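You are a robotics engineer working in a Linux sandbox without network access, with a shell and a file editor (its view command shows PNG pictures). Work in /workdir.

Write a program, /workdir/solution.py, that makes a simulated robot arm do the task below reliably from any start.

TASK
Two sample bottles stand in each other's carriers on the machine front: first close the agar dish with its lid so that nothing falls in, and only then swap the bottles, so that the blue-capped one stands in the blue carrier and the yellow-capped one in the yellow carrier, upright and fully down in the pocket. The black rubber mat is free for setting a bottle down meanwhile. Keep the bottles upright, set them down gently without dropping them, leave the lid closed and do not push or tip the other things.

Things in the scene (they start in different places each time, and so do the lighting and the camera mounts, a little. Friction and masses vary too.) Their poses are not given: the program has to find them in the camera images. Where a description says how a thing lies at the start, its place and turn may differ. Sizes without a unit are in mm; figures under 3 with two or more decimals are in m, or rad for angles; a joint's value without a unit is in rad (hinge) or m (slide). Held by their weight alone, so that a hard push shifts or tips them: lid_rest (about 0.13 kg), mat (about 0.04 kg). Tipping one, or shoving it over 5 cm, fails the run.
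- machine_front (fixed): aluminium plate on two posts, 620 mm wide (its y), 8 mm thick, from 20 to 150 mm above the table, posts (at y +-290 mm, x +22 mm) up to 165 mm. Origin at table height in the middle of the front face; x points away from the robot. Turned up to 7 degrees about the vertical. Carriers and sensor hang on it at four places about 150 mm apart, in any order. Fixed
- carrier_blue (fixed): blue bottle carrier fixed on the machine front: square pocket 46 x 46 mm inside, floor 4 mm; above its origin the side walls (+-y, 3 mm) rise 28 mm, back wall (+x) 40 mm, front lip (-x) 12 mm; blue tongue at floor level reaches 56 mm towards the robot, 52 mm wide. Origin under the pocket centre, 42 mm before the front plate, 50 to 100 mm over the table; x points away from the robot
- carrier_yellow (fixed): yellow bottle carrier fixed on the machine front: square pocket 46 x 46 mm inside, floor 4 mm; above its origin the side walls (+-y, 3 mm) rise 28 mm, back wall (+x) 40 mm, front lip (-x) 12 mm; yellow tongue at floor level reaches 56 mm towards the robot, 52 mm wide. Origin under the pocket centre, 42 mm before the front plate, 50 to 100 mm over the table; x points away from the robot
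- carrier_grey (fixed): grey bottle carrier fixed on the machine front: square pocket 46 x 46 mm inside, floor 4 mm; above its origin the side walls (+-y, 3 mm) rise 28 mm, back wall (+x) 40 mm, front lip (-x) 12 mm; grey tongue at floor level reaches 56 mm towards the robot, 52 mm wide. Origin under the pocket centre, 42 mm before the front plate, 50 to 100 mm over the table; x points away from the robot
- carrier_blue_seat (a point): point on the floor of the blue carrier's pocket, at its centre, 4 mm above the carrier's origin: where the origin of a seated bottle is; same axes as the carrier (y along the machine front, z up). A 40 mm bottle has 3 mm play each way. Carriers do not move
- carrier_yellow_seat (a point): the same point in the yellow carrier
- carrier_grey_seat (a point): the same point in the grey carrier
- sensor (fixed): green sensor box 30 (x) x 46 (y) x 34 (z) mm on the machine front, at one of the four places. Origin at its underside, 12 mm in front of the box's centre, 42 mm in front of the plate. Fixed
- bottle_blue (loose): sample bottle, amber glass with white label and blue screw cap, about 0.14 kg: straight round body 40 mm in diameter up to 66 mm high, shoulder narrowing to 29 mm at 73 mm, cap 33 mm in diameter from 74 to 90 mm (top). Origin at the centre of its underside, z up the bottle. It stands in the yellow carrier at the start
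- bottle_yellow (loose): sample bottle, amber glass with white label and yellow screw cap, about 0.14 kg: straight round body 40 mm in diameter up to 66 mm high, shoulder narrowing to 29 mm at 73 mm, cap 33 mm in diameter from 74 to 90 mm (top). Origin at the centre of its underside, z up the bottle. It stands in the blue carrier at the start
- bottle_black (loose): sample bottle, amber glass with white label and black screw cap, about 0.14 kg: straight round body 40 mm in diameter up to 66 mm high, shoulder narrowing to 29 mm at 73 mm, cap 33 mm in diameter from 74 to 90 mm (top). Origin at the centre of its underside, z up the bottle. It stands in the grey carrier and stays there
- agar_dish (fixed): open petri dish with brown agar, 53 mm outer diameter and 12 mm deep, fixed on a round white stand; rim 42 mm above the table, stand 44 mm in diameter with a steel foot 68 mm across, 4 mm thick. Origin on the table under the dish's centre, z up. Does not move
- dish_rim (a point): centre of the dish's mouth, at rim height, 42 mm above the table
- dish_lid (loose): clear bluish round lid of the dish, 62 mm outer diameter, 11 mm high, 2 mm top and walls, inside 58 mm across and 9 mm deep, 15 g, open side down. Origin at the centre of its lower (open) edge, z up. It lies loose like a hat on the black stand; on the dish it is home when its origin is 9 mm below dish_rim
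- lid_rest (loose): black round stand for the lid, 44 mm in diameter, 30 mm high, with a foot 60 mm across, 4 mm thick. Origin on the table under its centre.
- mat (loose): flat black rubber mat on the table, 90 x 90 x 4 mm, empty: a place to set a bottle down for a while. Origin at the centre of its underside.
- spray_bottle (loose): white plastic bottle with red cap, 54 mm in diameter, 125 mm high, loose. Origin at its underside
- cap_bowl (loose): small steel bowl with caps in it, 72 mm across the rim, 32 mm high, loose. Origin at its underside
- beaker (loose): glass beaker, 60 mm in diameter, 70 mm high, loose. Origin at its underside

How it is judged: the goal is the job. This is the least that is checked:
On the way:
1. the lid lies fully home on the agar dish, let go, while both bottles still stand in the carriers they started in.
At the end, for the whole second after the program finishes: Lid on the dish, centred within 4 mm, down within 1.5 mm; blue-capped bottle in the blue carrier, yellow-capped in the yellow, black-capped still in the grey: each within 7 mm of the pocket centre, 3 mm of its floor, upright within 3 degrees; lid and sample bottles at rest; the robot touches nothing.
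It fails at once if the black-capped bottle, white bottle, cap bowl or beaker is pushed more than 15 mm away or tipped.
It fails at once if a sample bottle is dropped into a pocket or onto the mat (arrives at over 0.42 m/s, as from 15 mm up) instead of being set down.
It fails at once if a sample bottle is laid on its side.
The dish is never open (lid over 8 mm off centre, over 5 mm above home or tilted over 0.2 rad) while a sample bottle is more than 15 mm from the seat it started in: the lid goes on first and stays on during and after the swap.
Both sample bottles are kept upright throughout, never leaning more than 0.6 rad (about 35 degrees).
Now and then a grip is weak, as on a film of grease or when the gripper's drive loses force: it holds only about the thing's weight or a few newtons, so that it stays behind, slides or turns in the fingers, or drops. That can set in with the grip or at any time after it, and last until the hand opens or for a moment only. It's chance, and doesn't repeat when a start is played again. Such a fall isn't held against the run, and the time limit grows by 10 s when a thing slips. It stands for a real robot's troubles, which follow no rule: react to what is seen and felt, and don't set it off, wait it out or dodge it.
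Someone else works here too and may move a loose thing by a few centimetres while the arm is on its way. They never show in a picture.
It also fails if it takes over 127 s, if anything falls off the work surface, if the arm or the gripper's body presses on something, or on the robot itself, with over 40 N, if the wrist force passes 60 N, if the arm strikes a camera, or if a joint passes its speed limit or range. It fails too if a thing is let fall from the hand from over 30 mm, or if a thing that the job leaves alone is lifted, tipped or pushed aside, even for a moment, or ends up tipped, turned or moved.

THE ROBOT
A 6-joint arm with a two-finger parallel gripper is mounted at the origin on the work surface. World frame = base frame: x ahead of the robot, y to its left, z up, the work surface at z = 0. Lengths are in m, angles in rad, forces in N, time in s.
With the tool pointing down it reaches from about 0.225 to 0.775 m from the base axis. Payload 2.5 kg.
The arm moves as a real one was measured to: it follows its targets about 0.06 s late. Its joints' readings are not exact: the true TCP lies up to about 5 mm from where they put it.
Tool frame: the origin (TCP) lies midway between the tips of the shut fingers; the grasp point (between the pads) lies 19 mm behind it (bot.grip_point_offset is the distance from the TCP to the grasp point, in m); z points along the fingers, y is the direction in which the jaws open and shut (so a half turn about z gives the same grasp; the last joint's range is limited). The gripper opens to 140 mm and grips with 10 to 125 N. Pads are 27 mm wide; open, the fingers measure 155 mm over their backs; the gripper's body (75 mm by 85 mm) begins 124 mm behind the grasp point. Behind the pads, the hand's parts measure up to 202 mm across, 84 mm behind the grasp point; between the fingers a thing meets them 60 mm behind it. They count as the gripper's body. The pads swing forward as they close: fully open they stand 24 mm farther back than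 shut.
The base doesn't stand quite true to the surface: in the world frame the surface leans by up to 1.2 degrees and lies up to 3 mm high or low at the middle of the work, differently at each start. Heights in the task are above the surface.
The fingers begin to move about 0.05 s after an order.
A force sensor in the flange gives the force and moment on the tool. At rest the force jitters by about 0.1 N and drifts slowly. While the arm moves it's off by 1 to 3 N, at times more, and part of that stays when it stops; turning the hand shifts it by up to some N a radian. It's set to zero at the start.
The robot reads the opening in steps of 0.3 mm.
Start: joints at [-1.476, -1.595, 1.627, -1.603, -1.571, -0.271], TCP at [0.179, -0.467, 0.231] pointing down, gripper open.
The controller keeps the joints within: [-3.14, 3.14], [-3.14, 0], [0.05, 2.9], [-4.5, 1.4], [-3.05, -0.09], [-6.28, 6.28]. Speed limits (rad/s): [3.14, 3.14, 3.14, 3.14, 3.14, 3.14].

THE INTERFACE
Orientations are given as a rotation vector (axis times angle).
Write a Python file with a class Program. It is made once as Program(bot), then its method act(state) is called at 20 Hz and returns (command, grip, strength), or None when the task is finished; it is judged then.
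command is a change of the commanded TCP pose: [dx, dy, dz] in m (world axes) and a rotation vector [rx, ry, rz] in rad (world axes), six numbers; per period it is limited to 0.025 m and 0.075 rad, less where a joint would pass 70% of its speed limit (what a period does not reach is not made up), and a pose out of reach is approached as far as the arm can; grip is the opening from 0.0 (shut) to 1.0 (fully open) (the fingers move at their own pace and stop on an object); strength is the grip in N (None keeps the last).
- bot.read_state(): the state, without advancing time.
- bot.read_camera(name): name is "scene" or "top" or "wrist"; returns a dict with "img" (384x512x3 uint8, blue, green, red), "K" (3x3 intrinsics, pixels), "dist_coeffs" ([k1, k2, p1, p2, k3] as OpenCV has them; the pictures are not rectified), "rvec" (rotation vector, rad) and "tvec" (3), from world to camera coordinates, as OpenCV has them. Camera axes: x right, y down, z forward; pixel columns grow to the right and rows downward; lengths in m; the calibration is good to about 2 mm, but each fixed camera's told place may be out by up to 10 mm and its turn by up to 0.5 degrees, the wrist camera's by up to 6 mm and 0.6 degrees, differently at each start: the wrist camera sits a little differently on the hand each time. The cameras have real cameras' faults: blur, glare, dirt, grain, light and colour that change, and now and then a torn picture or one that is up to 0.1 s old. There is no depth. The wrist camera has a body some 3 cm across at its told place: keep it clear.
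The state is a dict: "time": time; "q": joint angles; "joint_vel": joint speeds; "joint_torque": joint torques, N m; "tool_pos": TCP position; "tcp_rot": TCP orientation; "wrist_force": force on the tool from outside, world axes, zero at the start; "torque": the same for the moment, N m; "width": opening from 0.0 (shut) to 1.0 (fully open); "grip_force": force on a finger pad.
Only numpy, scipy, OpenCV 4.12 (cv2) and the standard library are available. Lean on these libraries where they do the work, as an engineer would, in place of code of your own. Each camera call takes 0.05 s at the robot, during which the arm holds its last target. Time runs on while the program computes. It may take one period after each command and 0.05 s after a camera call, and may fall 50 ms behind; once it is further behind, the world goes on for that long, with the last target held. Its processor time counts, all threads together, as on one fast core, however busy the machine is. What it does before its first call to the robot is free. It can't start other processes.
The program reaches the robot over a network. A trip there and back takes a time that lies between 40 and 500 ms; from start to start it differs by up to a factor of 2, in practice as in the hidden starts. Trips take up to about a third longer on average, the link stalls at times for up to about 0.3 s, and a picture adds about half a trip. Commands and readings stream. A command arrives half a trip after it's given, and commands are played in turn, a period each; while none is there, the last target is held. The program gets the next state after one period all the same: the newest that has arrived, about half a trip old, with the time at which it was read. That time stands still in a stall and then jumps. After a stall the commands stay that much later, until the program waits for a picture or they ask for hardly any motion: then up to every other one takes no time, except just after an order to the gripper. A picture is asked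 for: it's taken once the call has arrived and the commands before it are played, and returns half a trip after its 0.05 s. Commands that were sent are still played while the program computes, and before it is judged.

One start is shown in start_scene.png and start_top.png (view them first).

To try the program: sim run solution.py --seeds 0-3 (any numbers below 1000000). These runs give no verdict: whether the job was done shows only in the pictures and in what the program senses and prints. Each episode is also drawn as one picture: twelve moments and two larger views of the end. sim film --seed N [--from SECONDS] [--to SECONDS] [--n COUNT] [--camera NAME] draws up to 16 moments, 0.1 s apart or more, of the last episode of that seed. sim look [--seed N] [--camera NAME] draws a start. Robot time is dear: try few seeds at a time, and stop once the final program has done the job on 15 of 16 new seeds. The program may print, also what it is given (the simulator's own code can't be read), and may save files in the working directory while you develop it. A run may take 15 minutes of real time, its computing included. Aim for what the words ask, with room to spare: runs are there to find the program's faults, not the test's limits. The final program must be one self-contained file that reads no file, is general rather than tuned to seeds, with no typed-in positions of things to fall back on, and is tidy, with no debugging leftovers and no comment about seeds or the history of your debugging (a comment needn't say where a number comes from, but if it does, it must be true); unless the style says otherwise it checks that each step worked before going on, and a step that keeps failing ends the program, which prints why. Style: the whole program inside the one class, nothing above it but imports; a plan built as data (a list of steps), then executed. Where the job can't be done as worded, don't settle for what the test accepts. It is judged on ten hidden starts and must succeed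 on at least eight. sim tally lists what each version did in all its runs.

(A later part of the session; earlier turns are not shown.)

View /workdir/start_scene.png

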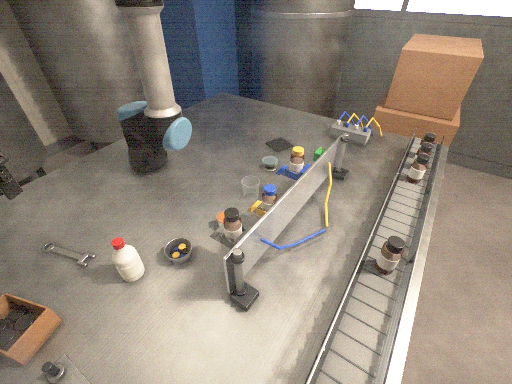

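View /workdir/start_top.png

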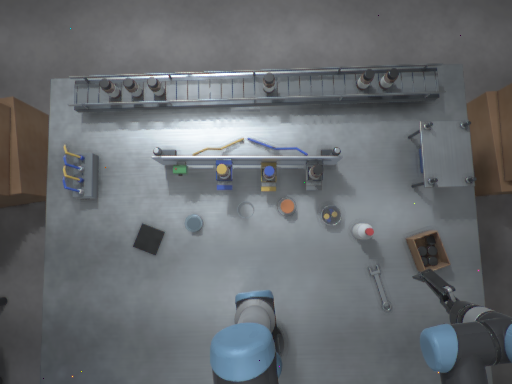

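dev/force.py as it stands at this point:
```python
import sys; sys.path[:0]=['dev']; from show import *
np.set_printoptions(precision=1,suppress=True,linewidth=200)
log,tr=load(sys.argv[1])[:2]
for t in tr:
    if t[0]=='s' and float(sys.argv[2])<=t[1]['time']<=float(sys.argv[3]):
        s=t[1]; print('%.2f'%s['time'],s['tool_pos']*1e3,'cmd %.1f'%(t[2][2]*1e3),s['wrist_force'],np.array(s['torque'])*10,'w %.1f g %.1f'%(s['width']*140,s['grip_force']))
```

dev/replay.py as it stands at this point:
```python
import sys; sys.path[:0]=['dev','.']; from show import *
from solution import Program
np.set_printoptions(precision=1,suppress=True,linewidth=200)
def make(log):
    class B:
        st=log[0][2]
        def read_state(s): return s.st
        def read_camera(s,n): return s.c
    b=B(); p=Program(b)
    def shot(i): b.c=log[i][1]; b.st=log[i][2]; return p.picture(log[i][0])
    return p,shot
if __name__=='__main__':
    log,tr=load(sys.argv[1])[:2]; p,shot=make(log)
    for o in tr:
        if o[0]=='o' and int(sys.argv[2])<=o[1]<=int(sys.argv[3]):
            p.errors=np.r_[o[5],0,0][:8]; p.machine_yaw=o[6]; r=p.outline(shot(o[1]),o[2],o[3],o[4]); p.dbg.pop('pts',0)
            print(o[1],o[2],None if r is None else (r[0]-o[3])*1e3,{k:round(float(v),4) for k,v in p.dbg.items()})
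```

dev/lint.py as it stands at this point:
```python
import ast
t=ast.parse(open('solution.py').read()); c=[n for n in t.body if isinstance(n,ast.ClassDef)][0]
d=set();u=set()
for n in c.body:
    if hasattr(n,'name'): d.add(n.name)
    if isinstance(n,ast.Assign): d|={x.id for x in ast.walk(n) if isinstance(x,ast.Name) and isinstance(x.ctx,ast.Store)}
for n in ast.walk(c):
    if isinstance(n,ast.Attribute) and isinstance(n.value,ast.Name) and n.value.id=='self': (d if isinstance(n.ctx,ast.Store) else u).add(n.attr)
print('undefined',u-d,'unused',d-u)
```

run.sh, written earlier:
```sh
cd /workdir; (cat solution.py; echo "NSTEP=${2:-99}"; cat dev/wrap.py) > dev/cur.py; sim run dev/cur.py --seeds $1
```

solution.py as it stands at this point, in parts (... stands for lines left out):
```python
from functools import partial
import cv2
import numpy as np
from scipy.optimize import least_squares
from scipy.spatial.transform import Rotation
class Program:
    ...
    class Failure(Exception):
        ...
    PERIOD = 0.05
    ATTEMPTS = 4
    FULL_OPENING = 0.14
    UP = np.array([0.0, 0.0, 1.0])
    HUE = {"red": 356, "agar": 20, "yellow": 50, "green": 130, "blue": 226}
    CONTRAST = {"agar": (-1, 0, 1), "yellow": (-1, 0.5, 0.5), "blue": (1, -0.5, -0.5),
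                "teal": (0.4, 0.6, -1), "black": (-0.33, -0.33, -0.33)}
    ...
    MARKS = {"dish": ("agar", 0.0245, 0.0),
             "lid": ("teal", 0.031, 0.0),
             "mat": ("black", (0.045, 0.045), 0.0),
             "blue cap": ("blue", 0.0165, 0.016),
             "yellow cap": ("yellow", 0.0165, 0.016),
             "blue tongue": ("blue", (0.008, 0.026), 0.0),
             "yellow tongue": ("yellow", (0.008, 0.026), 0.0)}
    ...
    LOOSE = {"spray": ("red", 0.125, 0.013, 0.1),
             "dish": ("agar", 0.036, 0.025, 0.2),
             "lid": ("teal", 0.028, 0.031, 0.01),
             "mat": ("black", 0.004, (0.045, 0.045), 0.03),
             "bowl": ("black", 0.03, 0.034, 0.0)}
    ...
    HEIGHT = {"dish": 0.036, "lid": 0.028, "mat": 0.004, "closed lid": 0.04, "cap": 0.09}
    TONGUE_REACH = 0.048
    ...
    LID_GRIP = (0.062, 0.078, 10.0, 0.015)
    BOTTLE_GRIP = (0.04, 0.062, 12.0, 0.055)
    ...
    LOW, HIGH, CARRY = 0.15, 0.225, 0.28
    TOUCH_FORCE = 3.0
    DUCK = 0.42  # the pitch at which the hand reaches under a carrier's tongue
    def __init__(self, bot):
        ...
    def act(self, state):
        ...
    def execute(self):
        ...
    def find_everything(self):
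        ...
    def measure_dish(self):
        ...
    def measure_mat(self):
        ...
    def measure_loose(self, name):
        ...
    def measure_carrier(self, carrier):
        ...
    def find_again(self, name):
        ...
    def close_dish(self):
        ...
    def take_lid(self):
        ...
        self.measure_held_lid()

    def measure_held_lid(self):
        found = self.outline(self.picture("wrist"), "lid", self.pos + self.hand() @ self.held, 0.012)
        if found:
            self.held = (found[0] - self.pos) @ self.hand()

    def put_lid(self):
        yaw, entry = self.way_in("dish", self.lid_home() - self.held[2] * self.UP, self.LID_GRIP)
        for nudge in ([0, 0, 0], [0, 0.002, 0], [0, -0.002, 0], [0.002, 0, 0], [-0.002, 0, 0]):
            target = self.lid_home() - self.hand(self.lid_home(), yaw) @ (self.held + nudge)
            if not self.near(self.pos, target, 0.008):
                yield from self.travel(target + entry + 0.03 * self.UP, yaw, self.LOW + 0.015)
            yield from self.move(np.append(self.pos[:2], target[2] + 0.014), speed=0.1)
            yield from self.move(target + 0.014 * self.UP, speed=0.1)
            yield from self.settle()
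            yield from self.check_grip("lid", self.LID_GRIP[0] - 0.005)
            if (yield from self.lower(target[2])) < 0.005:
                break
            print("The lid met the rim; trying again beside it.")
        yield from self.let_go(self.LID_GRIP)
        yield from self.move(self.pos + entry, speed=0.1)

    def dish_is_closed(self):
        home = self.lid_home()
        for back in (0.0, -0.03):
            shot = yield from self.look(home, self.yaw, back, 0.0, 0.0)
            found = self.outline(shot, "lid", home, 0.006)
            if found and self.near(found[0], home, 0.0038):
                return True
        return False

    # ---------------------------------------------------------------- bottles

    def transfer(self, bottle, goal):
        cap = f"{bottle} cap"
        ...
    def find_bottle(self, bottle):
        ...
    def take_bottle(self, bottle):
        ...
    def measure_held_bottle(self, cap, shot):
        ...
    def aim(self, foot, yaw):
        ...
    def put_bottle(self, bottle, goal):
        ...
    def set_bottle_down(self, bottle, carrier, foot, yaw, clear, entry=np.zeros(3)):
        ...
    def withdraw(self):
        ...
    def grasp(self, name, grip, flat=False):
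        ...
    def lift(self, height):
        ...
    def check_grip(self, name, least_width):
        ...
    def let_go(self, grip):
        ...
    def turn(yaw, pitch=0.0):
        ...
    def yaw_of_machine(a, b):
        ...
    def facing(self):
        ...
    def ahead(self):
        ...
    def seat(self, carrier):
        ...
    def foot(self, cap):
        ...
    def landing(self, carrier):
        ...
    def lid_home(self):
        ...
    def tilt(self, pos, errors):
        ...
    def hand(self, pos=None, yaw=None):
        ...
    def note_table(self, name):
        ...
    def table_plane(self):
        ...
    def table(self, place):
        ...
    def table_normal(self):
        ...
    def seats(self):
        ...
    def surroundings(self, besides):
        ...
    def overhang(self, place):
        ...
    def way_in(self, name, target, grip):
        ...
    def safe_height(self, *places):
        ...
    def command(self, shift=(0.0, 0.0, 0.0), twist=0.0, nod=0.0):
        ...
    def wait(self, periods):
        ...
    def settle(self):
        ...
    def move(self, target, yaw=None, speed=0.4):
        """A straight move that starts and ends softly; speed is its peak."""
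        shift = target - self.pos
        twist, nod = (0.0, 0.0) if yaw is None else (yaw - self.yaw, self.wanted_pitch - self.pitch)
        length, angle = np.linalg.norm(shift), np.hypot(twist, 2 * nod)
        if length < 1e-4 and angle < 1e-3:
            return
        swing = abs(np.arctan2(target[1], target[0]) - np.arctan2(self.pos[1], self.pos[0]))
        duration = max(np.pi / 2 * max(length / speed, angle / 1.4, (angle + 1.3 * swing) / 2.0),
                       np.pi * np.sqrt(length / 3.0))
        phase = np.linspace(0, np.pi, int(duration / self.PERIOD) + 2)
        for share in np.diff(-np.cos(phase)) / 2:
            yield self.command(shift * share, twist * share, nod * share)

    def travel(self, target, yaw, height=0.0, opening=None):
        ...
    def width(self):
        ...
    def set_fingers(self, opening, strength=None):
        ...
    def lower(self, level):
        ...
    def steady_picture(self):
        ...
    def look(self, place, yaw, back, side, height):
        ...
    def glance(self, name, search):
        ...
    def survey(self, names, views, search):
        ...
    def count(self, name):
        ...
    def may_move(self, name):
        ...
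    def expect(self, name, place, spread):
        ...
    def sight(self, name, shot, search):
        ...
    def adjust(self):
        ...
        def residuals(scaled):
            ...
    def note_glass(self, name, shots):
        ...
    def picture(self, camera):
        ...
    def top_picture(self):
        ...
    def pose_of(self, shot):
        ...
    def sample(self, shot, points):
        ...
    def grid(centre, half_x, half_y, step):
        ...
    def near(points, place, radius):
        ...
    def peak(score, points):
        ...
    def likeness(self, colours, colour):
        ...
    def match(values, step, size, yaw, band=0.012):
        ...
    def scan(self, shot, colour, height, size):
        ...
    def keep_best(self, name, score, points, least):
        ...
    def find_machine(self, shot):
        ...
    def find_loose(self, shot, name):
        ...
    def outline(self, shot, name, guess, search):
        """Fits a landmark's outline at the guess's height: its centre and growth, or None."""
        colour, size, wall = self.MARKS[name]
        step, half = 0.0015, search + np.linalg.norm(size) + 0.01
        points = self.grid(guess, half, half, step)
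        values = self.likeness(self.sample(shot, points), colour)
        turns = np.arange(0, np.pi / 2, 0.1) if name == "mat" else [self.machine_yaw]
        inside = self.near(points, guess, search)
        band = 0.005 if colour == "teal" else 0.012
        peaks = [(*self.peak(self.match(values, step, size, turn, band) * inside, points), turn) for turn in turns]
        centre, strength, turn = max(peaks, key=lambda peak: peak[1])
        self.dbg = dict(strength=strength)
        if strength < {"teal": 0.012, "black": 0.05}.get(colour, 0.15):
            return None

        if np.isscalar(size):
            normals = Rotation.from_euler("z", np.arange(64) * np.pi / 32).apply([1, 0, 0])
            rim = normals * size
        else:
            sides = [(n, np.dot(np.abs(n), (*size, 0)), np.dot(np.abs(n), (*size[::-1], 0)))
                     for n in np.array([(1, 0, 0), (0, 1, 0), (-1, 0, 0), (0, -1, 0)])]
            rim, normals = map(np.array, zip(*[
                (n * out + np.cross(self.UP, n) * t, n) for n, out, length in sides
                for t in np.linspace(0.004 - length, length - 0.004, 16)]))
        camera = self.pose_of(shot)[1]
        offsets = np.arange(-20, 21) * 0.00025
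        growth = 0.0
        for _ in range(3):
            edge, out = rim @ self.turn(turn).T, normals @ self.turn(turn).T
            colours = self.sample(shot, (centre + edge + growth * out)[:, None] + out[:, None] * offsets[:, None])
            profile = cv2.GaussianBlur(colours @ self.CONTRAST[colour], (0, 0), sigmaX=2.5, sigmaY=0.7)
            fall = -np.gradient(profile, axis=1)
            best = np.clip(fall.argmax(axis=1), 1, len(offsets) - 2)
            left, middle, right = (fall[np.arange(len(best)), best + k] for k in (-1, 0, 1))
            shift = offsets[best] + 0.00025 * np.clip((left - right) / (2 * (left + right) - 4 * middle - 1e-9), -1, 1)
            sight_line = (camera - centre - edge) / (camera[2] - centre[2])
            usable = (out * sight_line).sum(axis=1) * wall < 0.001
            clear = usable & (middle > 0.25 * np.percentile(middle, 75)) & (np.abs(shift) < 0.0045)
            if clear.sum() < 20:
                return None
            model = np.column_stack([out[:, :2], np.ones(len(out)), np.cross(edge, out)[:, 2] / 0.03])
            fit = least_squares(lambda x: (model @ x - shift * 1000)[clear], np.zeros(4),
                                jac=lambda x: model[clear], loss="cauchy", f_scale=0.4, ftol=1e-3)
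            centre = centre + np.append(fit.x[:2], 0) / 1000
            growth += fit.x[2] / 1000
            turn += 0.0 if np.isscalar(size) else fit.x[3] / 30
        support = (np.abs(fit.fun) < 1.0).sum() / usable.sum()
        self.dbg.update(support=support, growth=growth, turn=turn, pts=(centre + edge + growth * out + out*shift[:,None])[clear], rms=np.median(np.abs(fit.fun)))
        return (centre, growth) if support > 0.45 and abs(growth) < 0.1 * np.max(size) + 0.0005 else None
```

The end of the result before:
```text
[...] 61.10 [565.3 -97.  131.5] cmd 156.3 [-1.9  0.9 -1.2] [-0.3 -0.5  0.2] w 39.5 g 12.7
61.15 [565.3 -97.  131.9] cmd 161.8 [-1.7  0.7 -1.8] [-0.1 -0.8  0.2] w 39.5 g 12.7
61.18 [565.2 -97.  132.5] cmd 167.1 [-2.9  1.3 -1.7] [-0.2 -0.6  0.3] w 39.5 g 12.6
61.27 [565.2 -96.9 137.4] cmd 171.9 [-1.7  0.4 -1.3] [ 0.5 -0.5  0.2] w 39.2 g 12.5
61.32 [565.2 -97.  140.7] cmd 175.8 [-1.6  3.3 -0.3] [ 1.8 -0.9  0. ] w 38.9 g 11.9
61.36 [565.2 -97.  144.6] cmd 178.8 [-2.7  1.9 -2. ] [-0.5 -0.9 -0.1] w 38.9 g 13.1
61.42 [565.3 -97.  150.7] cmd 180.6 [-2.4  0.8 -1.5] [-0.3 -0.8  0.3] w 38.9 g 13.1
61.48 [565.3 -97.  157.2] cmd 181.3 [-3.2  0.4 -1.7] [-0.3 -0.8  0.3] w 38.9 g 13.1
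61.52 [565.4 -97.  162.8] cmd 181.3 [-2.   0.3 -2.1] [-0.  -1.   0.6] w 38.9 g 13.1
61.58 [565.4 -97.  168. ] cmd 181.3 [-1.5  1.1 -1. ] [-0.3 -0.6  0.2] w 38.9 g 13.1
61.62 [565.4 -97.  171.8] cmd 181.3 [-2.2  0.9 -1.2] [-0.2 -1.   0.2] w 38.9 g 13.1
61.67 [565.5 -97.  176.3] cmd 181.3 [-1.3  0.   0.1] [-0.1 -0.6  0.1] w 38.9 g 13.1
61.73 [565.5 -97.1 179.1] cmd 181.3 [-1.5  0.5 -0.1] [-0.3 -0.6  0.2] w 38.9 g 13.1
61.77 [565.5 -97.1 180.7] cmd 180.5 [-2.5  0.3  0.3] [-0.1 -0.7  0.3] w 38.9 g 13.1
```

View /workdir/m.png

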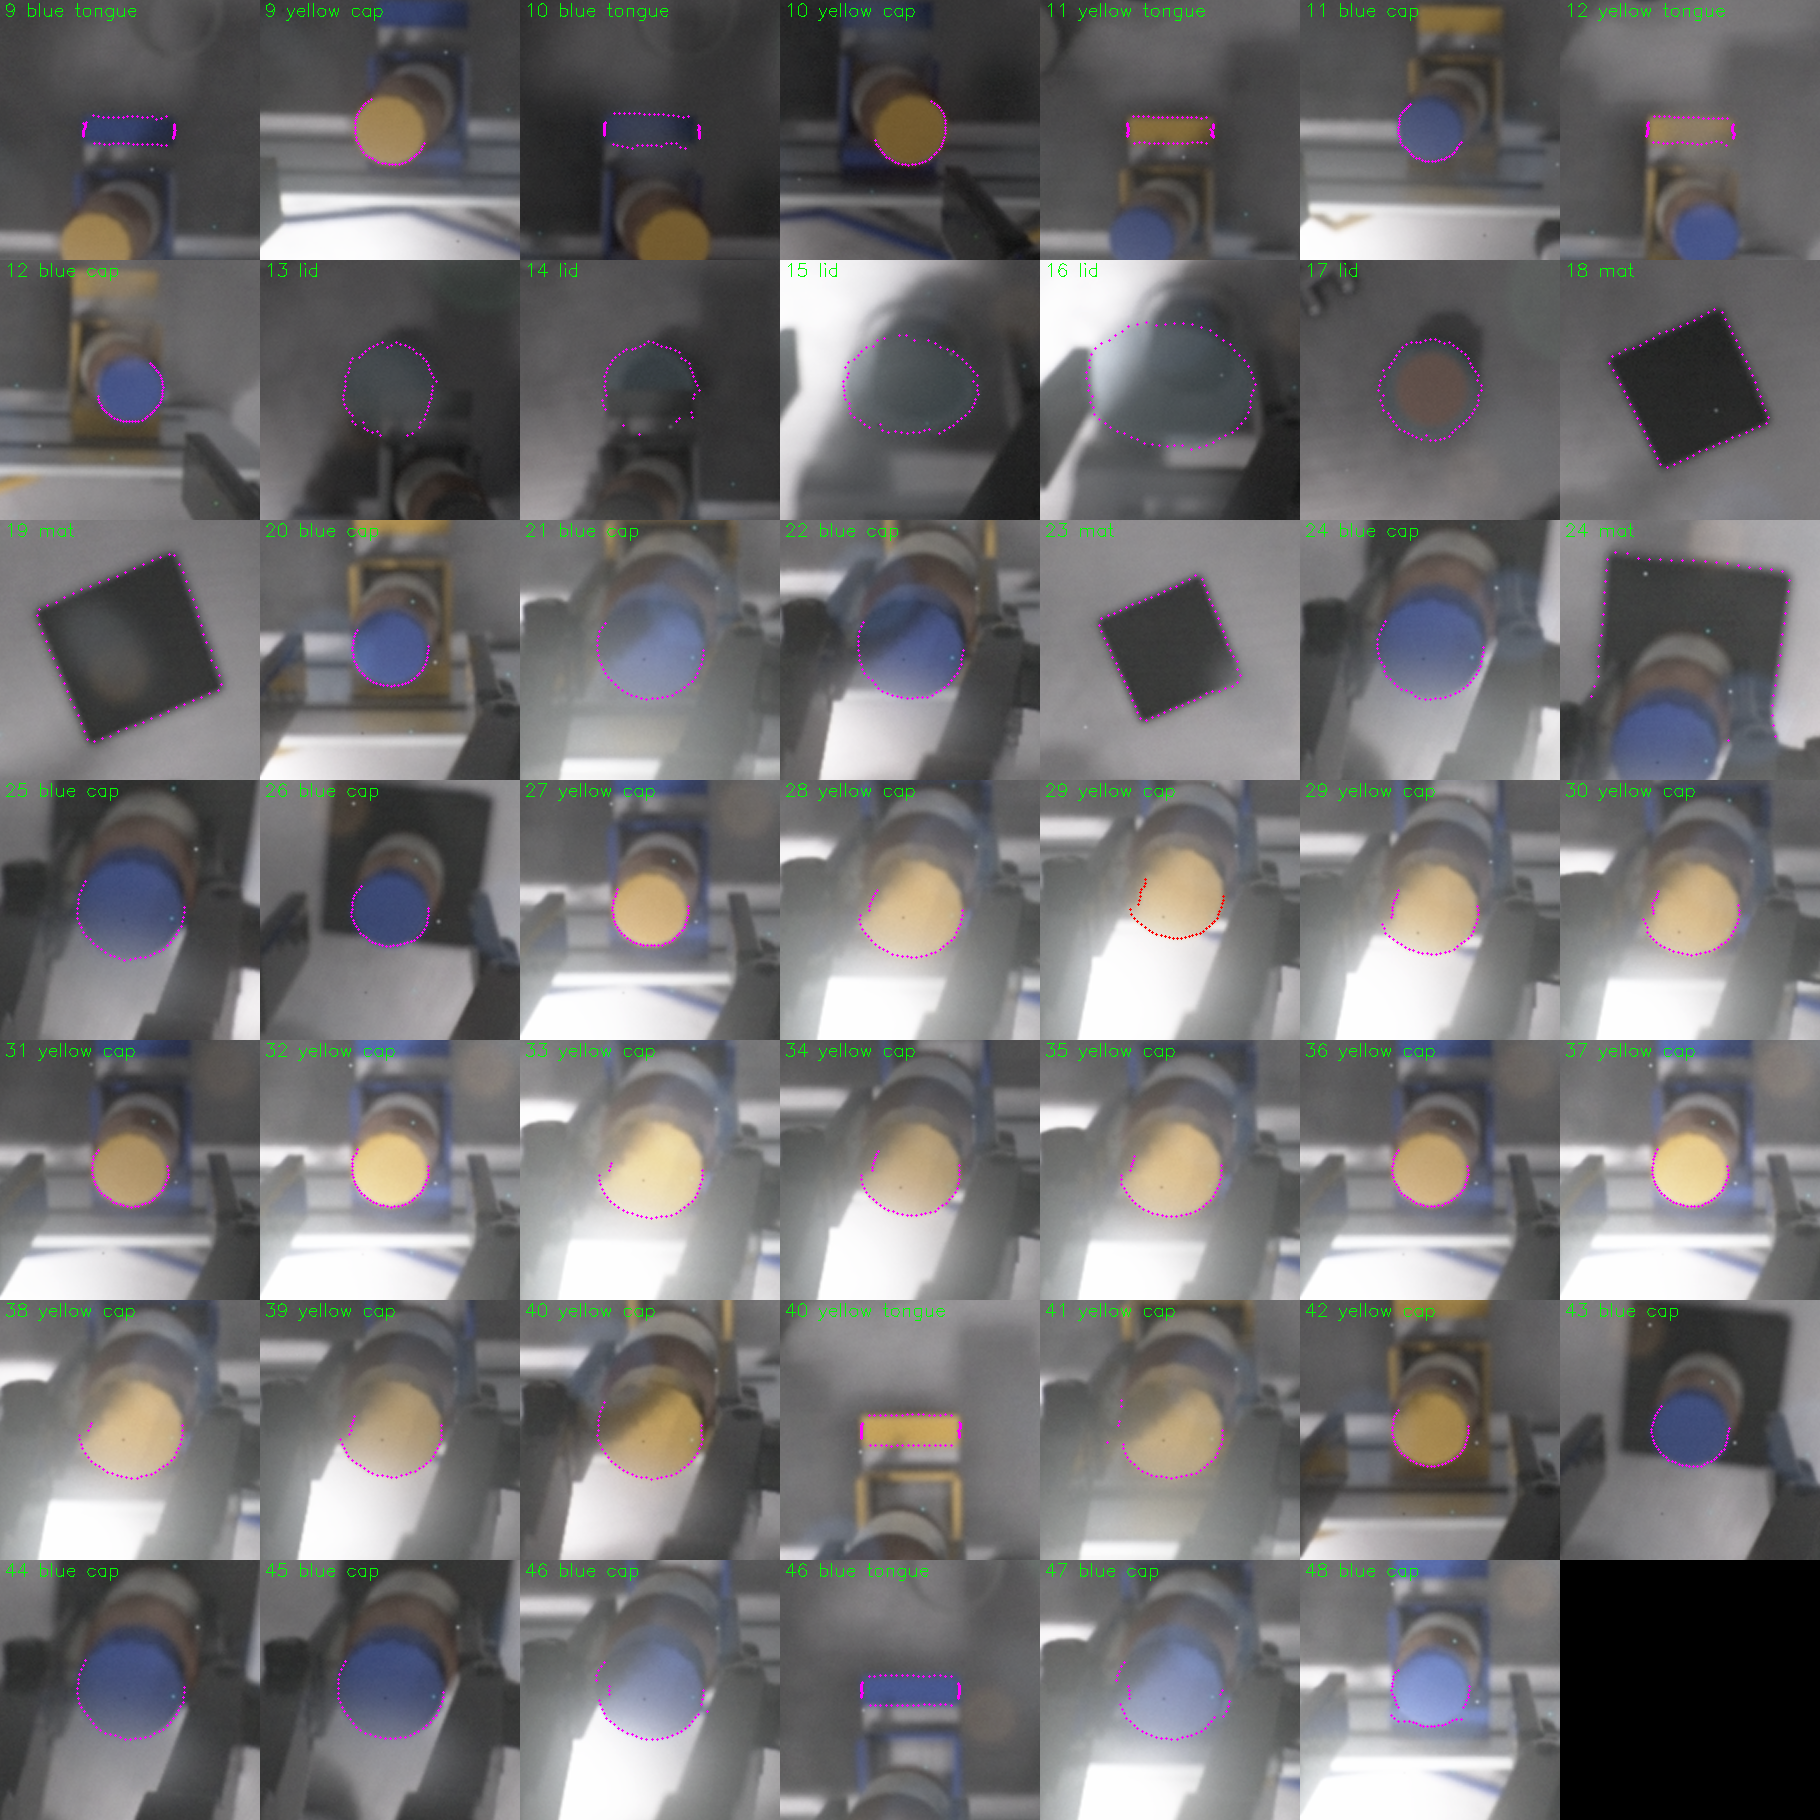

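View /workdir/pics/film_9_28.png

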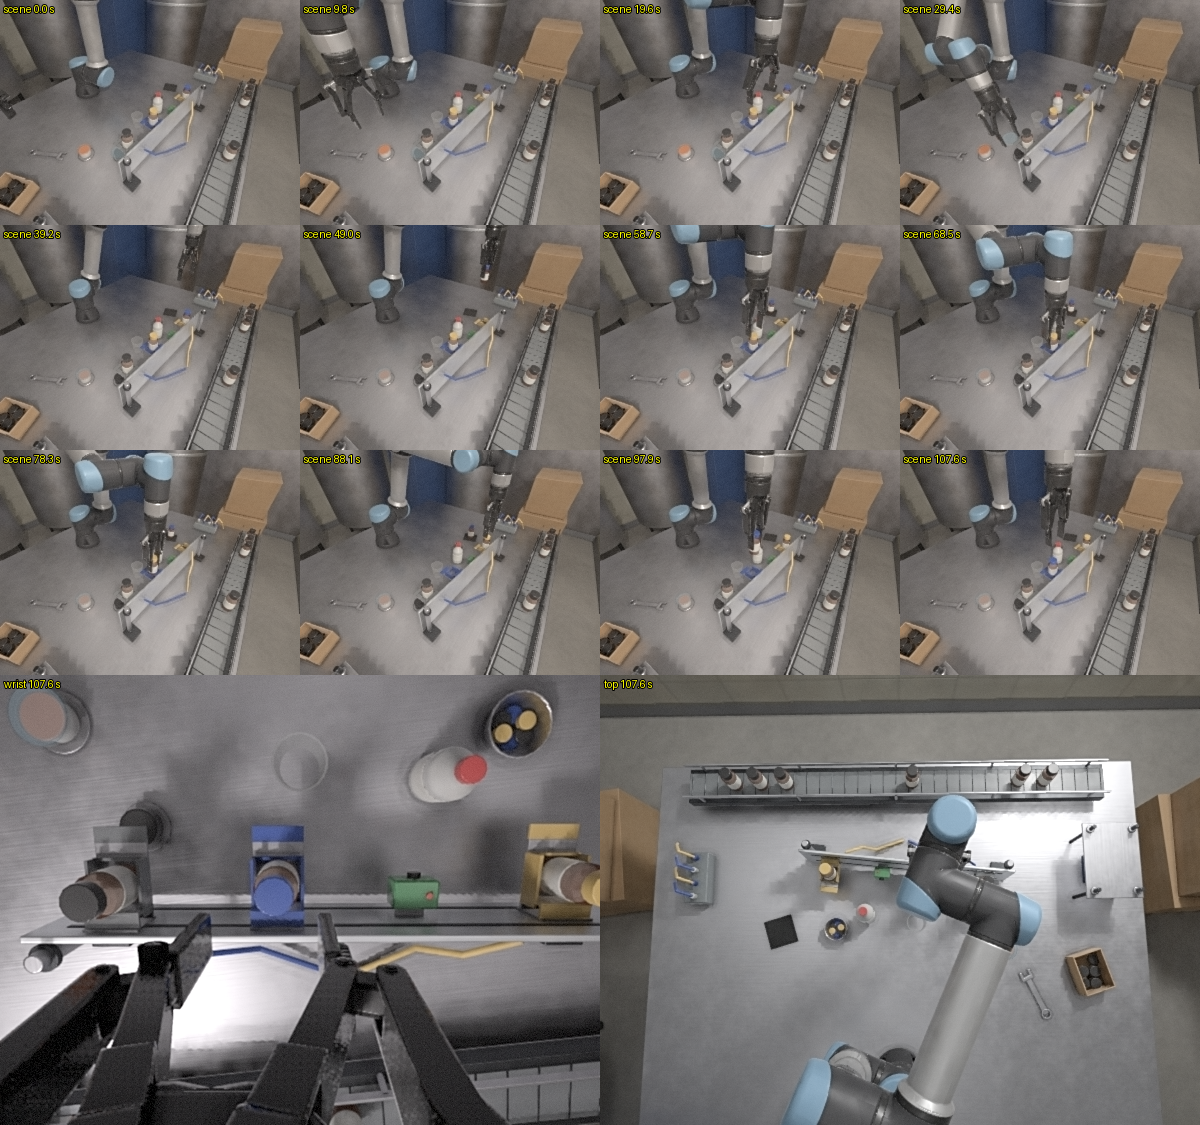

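```bash
cd /workdir; python3 dev/force.py -1 32.4 33.5; python3 - <<'E'
s=open('solution.py').read()
def rep(a,b,n=1):
    global s
    assert s.count(a)>=1,a
    s=s.replace(a,b)
a=s.index('    def put_lid'); b=s.index('    def dish_is_closed')
s=s[:a]+'''    def put_lid(self):
        """Lowers the lid onto the dish. If it meets the rim, places just beside are tried."""
        yaw, entry = self.way_in("dish", self.lid_home(), self.LID_GRIP)
        yield from self.travel(self.lid_home() + entry + 0.012 * self.UP, yaw, self.LOW + 0.015)
        gaps = {}
        for nudge in ((0, 0), (0, 0.002), (0, -0.002), (0.002, 0), (-0.002, 0)):
            gaps[nudge] = yield from self.lower_lid(nudge)
            if gaps[nudge] < max(0.005, max(gaps.values()) - 0.005):
                break
            print(f"The lid stopped {gaps[nudge] * 1000:.0f} mm short.")
        else:
            yield from self.lower_lid(min(gaps, key=lambda nudge: gaps[nudge] + np.hypot(*nudge)))
        yield from self.let_go(self.LID_GRIP)
        yield from self.move(self.pos + entry, speed=0.1)

    def lower_lid(self, nudge):
        target = self.lid_home() - self.hand() @ (self.held + [*nudge, 0])
        yield from self.move(np.append(self.pos[:2], target[2] + 0.015), speed=0.1)
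        yield from self.move(target + 0.015 * self.UP, speed=0.1)
        yield from self.settle()
        yield from self.check_grip("lid", self.LID_GRIP[0] - 0.005)
        return (yield from self.lower(target[2]))

'''+s[b:]
rep('self.lid_home() + entry + 0.012 * self.UP, yaw','self.lid_home() + entry + (0.025 - self.held[2]) * self.UP, yaw')
rep('.get(colour, 0.15)','.get(colour, 0.06)')
rep('''sigmaX=2.5, sigmaY=0.7)''','''sigmaX=2.5 * faint, sigmaY=0.7 * faint)''')
rep('''        growth = 0.0
        for _''','''        growth, faint = 0.0, 1.6 if colour == "teal" else 1.0
        for _''')
rep("f_scale=0.4, ftol","f_scale=0.4 * faint, ftol")
rep("np.abs(fit.fun) < 1.0","np.abs(fit.fun) < faint")
rep("np.pi * np.sqrt(length / 3.0))","np.pi * np.sqrt(length / (4.5 if self.held is None else 3.0)))")
open('solution.py','w').write(s)
E
python3 dev/replay.py -1 13 17;  python3 dev/replay.py 18172 9 16; python3 dev/lint.py; bash dev/run.sh 26,18,9
```

```text
32.40 [ 373.8 -333.7   35.6] cmd 30.2 [-3.5  0.8  0.4] [1.3 7.5 0.7] w 62.2 g 10.6
32.45 [ 373.8 -333.6   34.6] cmd 29.3 [-3.4  0.7 -0.5] [1.4 7.2 0.9] w 62.2 g 10.6
32.48 [ 373.8 -333.6   34.2] cmd 28.4 [-3.3  0.4 -0.9] [1.4 7.2 0.9] w 62.2 g 10.6
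32.52 [ 373.8 -333.6   33.4] cmd 27.5 [-2.4  0.3 -0.6] [1.5 7.1 0.9] w 62.2 g 10.6
32.57 [ 373.8 -333.6   32.7] cmd 26.6 [-2.9 -0.  -0.3] [1.8 7.  1. ] w 62.2 g 10.6
32.65 [ 373.8 -333.6   31.2] cmd 26.6 [-2.9  1.3 -1.5] [1.6 6.7 0.9] w 62.2 g 10.6
32.70 [ 373.8 -333.6   30.3] cmd 26.6 [-3.1  1.7 -0.7] [1.8 6.8 0.9] w 62.2 g 10.6
32.73 [ 373.8 -333.6   29.7] cmd 26.6 [-3.   1.3 -0.1] [1.9 7.  0.8] w 62.2 g 10.6
32.80 [ 373.8 -333.6   28.5] cmd 26.3 [-2.9  1.2 -1. ] [2.  6.8 0.9] w 62.2 g 10.6
32.84 [ 373.8 -333.6   27.8] cmd 26.0 [-2.5  0.4 -1.4] [1.7 7.1 1. ] w 62.2 g 10.6
32.90 [ 373.9 -333.7   27.1] cmd 27.1 [-3.8  1.2  7.1] [ 5.7 -1.6  2.3] w 62.2 g 11.0
32.94 [ 374.1 -333.8   27.1] cmd 27.1 [-3.2  2.5  9.2] [ 9.  -2.   3.6] w 62.2 g 11.0
32.97 [ 374.1 -333.8   27.1] cmd 27.1 [-3.6  3.   9. ] [ 9.8 -1.6  3.9] w 62.2 g 11.1
33.03 [ 374.2 -333.8   27.1] cmd 27.1 [-3.6  2.7  8.4] [ 9.5 -1.3  3.8] w 62.2 g 11.0
33.09 [ 374.2 -333.9   27. ] cmd 27.1 [-4.3  3.7 11.1] [12.4 -2.8  4.9] w 62.2 g 11.2
33.15 [ 374.3 -333.9   26.9] cmd 27.1 [-5.4  4.8 14.7] [15.6 -5.1  6.3] w 62.2 g 11.4
33.18 [ 374.3 -333.8   27.1] cmd 27.1 [-1.7  2.4  6.5] [ 7.5 -3.4  2.9] w 62.2 g 10.9
33.23 [ 374.  -333.7   27.3] cmd 27.1 [-3.  -0.2  0.1] [0.9 8.  0.5] w 64.4 g 0.0
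33.30 [ 373.8 -333.7   27.2] cmd 27.1 [-3.3  0.3  0.1] [0.8 7.4 0.4] w 77.3 g 0.0
33.34 [ 373.8 -333.7   27.2] cmd 27.1 [-3.2  0.1 -0.2] [0.8 7.4 0.4] w 78.1 g 0.0
33.38 [ 373.8 -333.7   27.1] cmd 27.1 [-2.9  0.2 -0.2] [0.8 7.2 0.5] w 78.1 g 0.0
33.44 [ 373.8 -333.7   27.1] cmd 27.1 [-2.9  0.3 -0.1] [0.8 7.2 0.5] w 78.1 g 0.0
33.48 [ 373.8 -333.7   27.1] cmd 28.8 [-2.4  0.4 -0.1] [0.9 7.3 0.6] w 78.1 g 0.0
13 lid [  4.  -13.7   0. ] {'strength': 0.0299, 'support': 0.7969, 'growth': 0.0005, 'turn': -0.1189, 'rms': 0.4853}
14 lid [-0.6 -2.4  0. ] {'strength': 0.0279, 'support': 0.5156, 'growth': 0.001, 'turn': -0.1189, 'rms': 0.4014}
15 lid [-1.3 -0.4  0. ] {'strength': 0.0334, 'support': 0.8594, 'growth': 0.0002, 'turn': -0.1189, 'rms': 0.3628}
16 lid [-0.  -0.4  0. ] {'strength': 0.0386, 'support': 0.9219, 'growth': 0.0001, 'turn': -0.1189, 'rms': 0.4504}
17 lid [ 0.3 -1.2  0. ] {'strength': 0.037, 'support': 1.0, 'growth': 0.0011, 'turn': -0.1189, 'rms': 0.3876}
9 lid [ -2.8 -10.7   0. ] {'strength': 0.0705, 'support': 0.9844, 'growth': 0.0009, 'turn': -0.1218, 'rms': 0.2949}
10 lid [0.  0.2 0. ] {'strength': 0.0549, 'support': 1.0, 'growth': 0.0002, 'turn': -0.1218, 'rms': 0.1967}
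11 lid [0.3 0.6 0. ] {'strength': 0.0595, 'support': 1.0, 'growth': 0.0006, 'turn': -0.1218, 'rms': 0.311}
12 lid [0.8 0.7 0. ] {'strength': 0.0562, 'support': 1.0, 'growth': 0.0009, 'turn': -0.1218, 'rms': 0.2578}
13 dish [-0.5  1.3  0. ] {'strength': 0.2724, 'support': 0.8906, 'growth': -0.0002, 'turn': -0.1218, 'rms': 0.2174}
14 lid [ 0.8 -0.4  0. ] {'strength': 0.0383, 'support': 0.9844, 'growth': 0.0011, 'turn': -0.1218, 'rms': 0.3345}
15 lid None {'strength': 0.0031}
16 lid None {'strength': 0.0064}
undefined set() unused {'__init__', 'beak', 'act', 'held_size', 'res'}
seed 26: ran (107.06 s, 0.44 s of it while the program computed)
  peaks (forces smoothed over 0.04 s; joint_speed as a share of its limit): {'wrist_N': 37.87, 'joint_speed': 0.42}
  printed:
    data/r_19511101_17404
    0.0 == find everything
    2.5 == measure the dish
    13.5 == measure the blue carrier
    17.3 == measure the yellow carrier
    20.0 == close the dish
    34.4 == gap 3.2
    36.5 == measure the mat
    40.7 == put the blue bottle on the mat
    47.8 == slide 51.8 [ 0.6 -0.4  3.2] lean -0.7
    49.4 == gap 5.9
    put the blue bottle on the mat, attempt 1: the blue cap slipped out of the fingers
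    51.6 == put the blue bottle on the mat
    65.5 == gap -0.2
    67.8 == put the yellow bottle in its carrier
    82.8 == gap 0.9
    85.0 == put the blue bottle in its carrier
    101.6 == gap -1.8
    103.8 == withdraw
    103.8 == table [  1.9  -3.2 -15.8] [array([ 0.7,  2. , 88.5]), array([ 0.7, -0.2, 90.1])] end [array([-0.1, -2.2, -1.6]), array([ 1.3, -2.4,  0.3])] err [ 3.1  3.2 -1.6  1.9 -5.2 -0.6 10.4 -2.3]
    Done: the dish is closed and the bottles are swapped.
seed 18: ran (93.33 s, 0.53 s of it while the program computed)
  peaks (forces smoothed over 0.04 s; joint_speed as a share of its limit): {'wrist_N': 34.46, 'joint_speed': 0.55}
  printed:
    data/r_19510901_17403
    0.0 == find everything
    1.7 == measure the dish
    11.8 == measure the blue carrier
    16.1 == measure the yellow carrier
    19.1 == close the dish
    33.3 == gap 0.4
    35.4 == measure the mat
    39.9 == put the blue bottle on the mat
    54.9 == gap 3.0
    56.9 == put the yellow bottle in its carrier
    71.3 == gap -2.7
    71.6 == slide -2.9 [-0.4  0.1 56.6] lean 1.0
    73.3 == put the blue bottle in its carrier
    88.4 == gap 1.6
    90.4 == withdraw
    90.4 == table [-0.7  9.6 -1.5] [array([-0.5, -2.8, 92.9]), array([-1.4, -0.2, 88.3])] end [array([-1.8, -0.3,  1.9]), array([-0.6, -0.9,  0.2])] err [-0.7  1.5 -1.  -1.2 -4.6 -1.2  7.8 -0.6]
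    Done: the dish is closed and the bottles are swapped.
seed 9: stopped at 127.01 s: out of time (127.01 s, 0.55 s of it while the program computed)
  peaks (forces smoothed over 0.04 s; joint_speed as a share of its limit): {'wrist_N': 32.4, 'joint_speed': 0.47}
  printed:
    data/r_19510937_17406
    0.0 == find everything
    1.8 == measure the dish
    11.1 == measure the blue carrier
    16.0 == measure the yellow carrier
    19.0 == close the dish
    30.6 == gap 1.8
    32.4 == measure the mat
    36.9 == put the blue bottle on the mat
    48.1 == slide 2.7 [-1.6 -0.2 51.2] lean -1.7
    51.3 == gap -2.4
    53.3 == put the yellow bottle in its carrier
    67.5 == gap -2.6
    67.7 == slide 2.3 [-0.7 -2.  51.8] lean -1.4
    69.4 == put the blue bottle in its carrier
    84.2 == gap -2.5
    put the blue bottle in its carrier, attempt 1: the bottle does not stand where it was set down
    86.2 == put the blue bottle in its carrier
    put the blue bottle in its carrier, attempt 2: no good views of the blue cap
    100.0 == put the blue bottle in its carrier
    put the blue bottle in its carrier, attempt 3: no good views of the blue cap
    113.2 == put the blue bottle in its carrier
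    put the blue bottle in its carrier, attempt 4: no good views of the blue cap
    Giving up: cannot put the blue bottle in its carrier.
seed 9 drawn, picture: /workdir/pics/film_12_9.png
seed 18 drawn, picture: /workdir/pics/film_12_18.png
seed 26 drawn, picture: /workdir/pics/film_12_26.png
3 run
```

```bash
cd /workdir; grep -v -e '->' data/r_19510937_17406.txt | sed -n '20,200p'; python3 dev/show.py 17406 20 62; sed -n '/blue bottle on the mat/,/^67/p' data/r_19511101_17404.txt | head -30
```

View /workdir/m.png

```text
19.0 == close the dish
20.5   outline 13 lid [10.   7.8  0. ] str 0.05 sup 0.92 gr 0.46 rms 0.21
21.8   outline 14 lid [-1.8  2.8  0. ] str 0.06 sup 0.97 gr 1.34 rms 0.28
21.8   beaker [ 374.7 -154.1   70. ] 0.24
21.8   way_in lid 5 [0. 0. 0.]
23.4   outline 15 lid [-0.3  0.   0. ] str 0.06 sup 1.00 gr 0.33 rms 0.25
25.0   fingers (0.0, 10.0) 61.4 [-4.4 -1.8  1. ] 10.0
26.0   outline 16 lid [-0.4 -0.2  0. ] str 0.06 sup 1.00 gr 0.69 rms 0.19
26.0   way_in dish -25 [0. 0. 0.]
29.1   lower start
30.6 == gap 1.8
31.2   fingers (0.078,) 78.1 [-5.2 -0.2 -0.9] 0.0
32.4   outline 17 lid [ 0.2 -0.9  0. ] str 0.05 sup 1.00 gr 0.76 rms 0.24
32.4 == measure the mat
35.5   outline 18 mat [8.2 8.1 0. ] str 0.72 sup 0.97 gr -0.67 rms 0.19
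36.9   outline 19 mat [0.1 1.9 0. ] str 0.79 sup 0.97 gr -1.11 rms 0.28
36.9   beaker [494.5 230.9  70. ] 0.26
36.9 == put the blue bottle on the mat
36.9   way_in blue cap 0 [0. 0. 0.]
39.6   outline 20 blue cap [-0.1  0.3  0. ] str 0.88 sup 0.98 gr -0.51 rms 0.21
41.7   fingers (0.0, 12.0) 39.2 [-4.5 -1.6  0. ] 14.0
41.7   outline 21 blue cap [-1.6 -0.4  0. ] str 0.87 sup 0.92 gr -0.58 rms 0.15
43.1   outline 22 blue cap [ 0.5 -0.1  0. ] str 0.89 sup 1.00 gr -0.54 rms 0.12
43.1    slide 1.0 [-1.6 -0.4 54. ] lean -1.7
45.7   outline 23 mat [ 0.2 -0.   0. ] str 0.74 sup 0.94 gr -0.29 rms 0.24
45.7   way_in mat 0 [0. 0. 0.]
48.1   outline 24 blue cap [ 1.3 -0.1  0. ] str 0.89 sup 1.00 gr -0.78 rms 0.08
48.1 == slide 2.7 [-1.6 -0.2 51.2] lean -1.7
48.1   outline 24 mat [-1.2  0.4  0. ] str 0.49 sup 0.66 gr 0.00 rms 0.23
49.2   lower start
51.3 == gap -2.4
51.5   outline 25 blue cap [0.1 0.3 0. ] str 0.87 sup 1.00 gr -0.51 rms 0.13
51.5    slide 0.3 [-1.6  0.1 51. ] lean -1.7
52.7   fingers (0.062,) 61.9 [-4.8 -2.2 -0.7] 0.0
53.3   outline 26 blue cap [ 2.3 -0.5  0. ] str 0.92 sup 1.00 gr -0.40 rms 0.26
53.3 == put the yellow bottle in its carrier
53.3   way_in yellow cap 0 [0. 0. 0.]
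55.8   outline 27 yellow cap [-0.1  0.5  0. ] str 0.65 sup 0.95 gr -0.44 rms 0.15
58.0   fingers (0.0, 12.0) 39.2 [-4.6 -1.5  0.2] 13.4
58.0   outline 28 yellow cap [-0.7 -0.1  0. ] str 0.63 sup 1.00 gr -0.54 rms 0.09
59.4   outline 29 yellow cap [0.2 0.1 0. ] str 0.63 sup 1.00 gr -0.77 rms 0.09
59.4    slide 0.4 [-0.7 -0.  54.6] lean -1.4
59.4   way_in yellow tongue 0 [0. 0. 0.]
62.5   outline 30 yellow cap [ 0.2 -0.2  0. ] str 0.62 sup 0.95 gr -0.71 rms 0.07
62.5    slide 0.4 [-0.7 -0.2 54.2] lean -1.4
62.5   outline 30 yellow tongue [0.1 0.2 0. ] str 0.65 sup 1.00 gr 0.09 rms 0.07
63.6   lower start
67.5 == gap -2.6
67.7   outline 31 yellow cap [ 1.1 -2.   0. ] str 0.47 sup 0.56 gr 1.12 rms 0.46
67.7 == slide 2.3 [-0.7 -2.  51.8] lean -1.4
68.7   fingers (0.062,) 61.9 [-4.  -1.6 -1.3] 0.0
69.4   outline 32 yellow cap [-2.6  0.9  0. ] str 0.41 sup 0.47 gr 0.53 rms 0.61
69.4 == put the blue bottle in its carrier
69.4   way_in blue cap 0 [0. 0. 0.]
72.7   outline 33 blue cap [-0.5  0.   0. ] str 0.91 sup 0.98 gr -0.56 rms 0.09
74.8   fingers (0.0, 12.0) 39.2 [-4.6 -3.1  2. ] 13.6
74.8   outline 34 blue cap [-1.  -0.1  0. ] str 0.89 sup 1.00 gr -0.57 rms 0.08
76.2   outline 35 blue cap [ 0.3 -0.   0. ] str 0.88 sup 1.00 gr -0.69 rms 0.10
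76.2    slide 0.6 [-1.  -0.1 54.4] lean -1.3
76.2   way_in blue tongue 0 [0. 0. 0.]
79.3   outline 36 blue cap [-0.1 -0.1  0. ] str 0.90 sup 1.00 gr -0.59 rms 0.07
79.3    slide -0.2 [-1.  -0.2 54.6] lean -1.3
79.3   outline 36 blue tongue [ 0.  -0.4  0. ] str 0.91 sup 1.00 gr -0.34 rms 0.07
80.4   lower start
84.2 == gap -2.5
84.5   outline 37 blue cap [ 0.2 -1.9  0. ] str 0.79 sup 0.67 gr 1.22 rms 0.29
84.5    slide 0.4 [-1.  -2.1 54.2] lean -1.3
85.5   fingers (0.062,) 61.9 [-5.  -1.5 -0.2] 0.0
86.2   outline 38 blue cap None str 0.64 sup 0.45 gr -0.26 rms 0.70
86.2   outline 39 blue cap None str 0.64 sup 0.65 gr 3.83 rms 0.48
86.2 == put the blue bottle in its carrier
96.3   outline 43 blue cap None str 0.46 sup 0.00 gr 0.00 rms 0.00
97.6   outline 44 blue cap None str 0.46 sup 0.93 gr 4.52 rms 0.21
98.8   outline 45 blue cap None str 0.46 sup 0.00 gr 0.00 rms 0.00
100.0   outline 46 blue cap None str 0.45 sup 0.60 gr 4.62 rms 0.23
100.0 == put the blue bottle in its carrier
109.4   outline 50 blue cap None str 0.47 sup 0.00 gr 0.00 rms 0.00
110.9   outline 51 blue cap None str 0.46 sup 0.39 gr -0.95 rms 1.02
112.1   outline 52 blue cap None str 0.46 sup 0.00 gr 0.00 rms 0.00
113.2   outline 53 blue cap None str 0.45 sup 0.62 gr 4.84 rms 0.25
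113.2 == put the blue bottle in its carrier
122.6   outline 57 blue cap None str 0.46 sup 0.00 gr 0.00 rms 0.00
124.0   outline 58 blue cap None str 0.46 sup 0.93 gr 4.59 rms 0.21
125.3   outline 59 blue cap None str 0.46 sup 0.00 gr 0.00 rms 0.00
126.4   outline 60 blue cap None str 0.46 sup 0.62 gr 4.81 rms 0.22
40.7 == put the blue bottle on the mat
40.7   way_in blue cap 0 [0. 0. 0.]
43.9   outline 20 blue cap [ 0.  -0.1  0. ] str 0.90 sup 1.00 gr -0.41 rms 0.16
43.9      -> [626.5   3.7 165.4] mount [ 3.7  3.5 -1.7  1.9 -4.9 -0.9 11.  -3.1] res [-0.2  0. ]
46.2   fingers (0.0, 12.0) 39.5 [-0.5  1.   0.3] 12.2
46.2   outline 21 blue cap [ 0.6 -0.8  0. ] str 0.88 sup 1.00 gr -0.37 rms 0.20
47.8   outline 22 blue cap None str 0.18 sup 0.00 gr 0.00 rms 0.00
47.8   outline 22 blue cap None str 0.46 sup 0.35 gr -4.18 rms 2.32
47.8   outline 22 blue cap [ 7.8 -1.9  0. ] str 0.77 sup 1.00 gr -2.04 rms 0.14
47.8 == slide 51.8 [ 0.6 -0.4  3.2] lean -0.7
48.7   lower start
49.4 == gap 5.9
51.3   fingers (0.078,) 78.1 [-0.5  0.4 -0.6] 0.0
51.6   outline 24 blue cap [-0.2  0.5  0. ] str 0.90 sup 1.00 gr -0.41 rms 0.10
51.6      -> [626.6   3.7 165.9] mount [ 3.4  2.3 -1.5  2.3 -5.  -1.1 10.7 -4. ] res [ 2.5 -0.9]
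51.6 == put the blue bottle on the mat
51.6   way_in blue cap 0 [0. 0. 0.]
52.6   outline 25 blue cap [0.  0.2 0. ] str 0.91 sup 1.00 gr -0.31 rms 0.14
52.6      -> [626.6   3.6 165.9] mount [ 3.4  2.2 -1.4  2.4 -4.9 -1.1 10.5 -4. ] res [0.9 0.2]
55.0   fingers (0.0, 12.0) 38.9 [-0.4 -0.2  0.5] 14.3
55.0   outline 26 blue cap [-0.5 -1.4  0. ] str 0.90 sup 1.00 gr -0.40 rms 0.09
56.5   outline 27 blue cap [ 0.4 -0.   0. ] str 0.89 sup 1.00 gr -0.40 rms 0.06
56.5    slide 0.8 [-0.4 -1.4 54.1] lean -0.8
59.6   outline 28 mat [-0.2 -0.   0. ] str 0.53 sup 1.00 gr -0.15 rms 0.15
59.6      -> [378.3 412.8  -2.4] mount [ 3.6  2.2 -1.5  2.4 -4.8 -1.4 10.7 -4. ] res [-0.  -0.3]
59.6   way_in mat 0 [0. 0. 0.]
62.2   outline 29 blue cap [-0.2  0.2  0. ] str 0.88 sup 1.00 gr -0.35 rms 0.05
62.2    slide -0.4 [-0.4 -1.2 54.6] lean -0.8
62.2   outline 29 mat [-0.3  0.3  0. ] str 0.42 sup 0.70 gr 0.11 rms 0.16
62.2      -> [378.2 412.5  -1.7] mount [ 2.8  1.9 -1.4  2.4 -5.1 -1.4 10.5 -3.3] res [ 0.2 -0.2]
```

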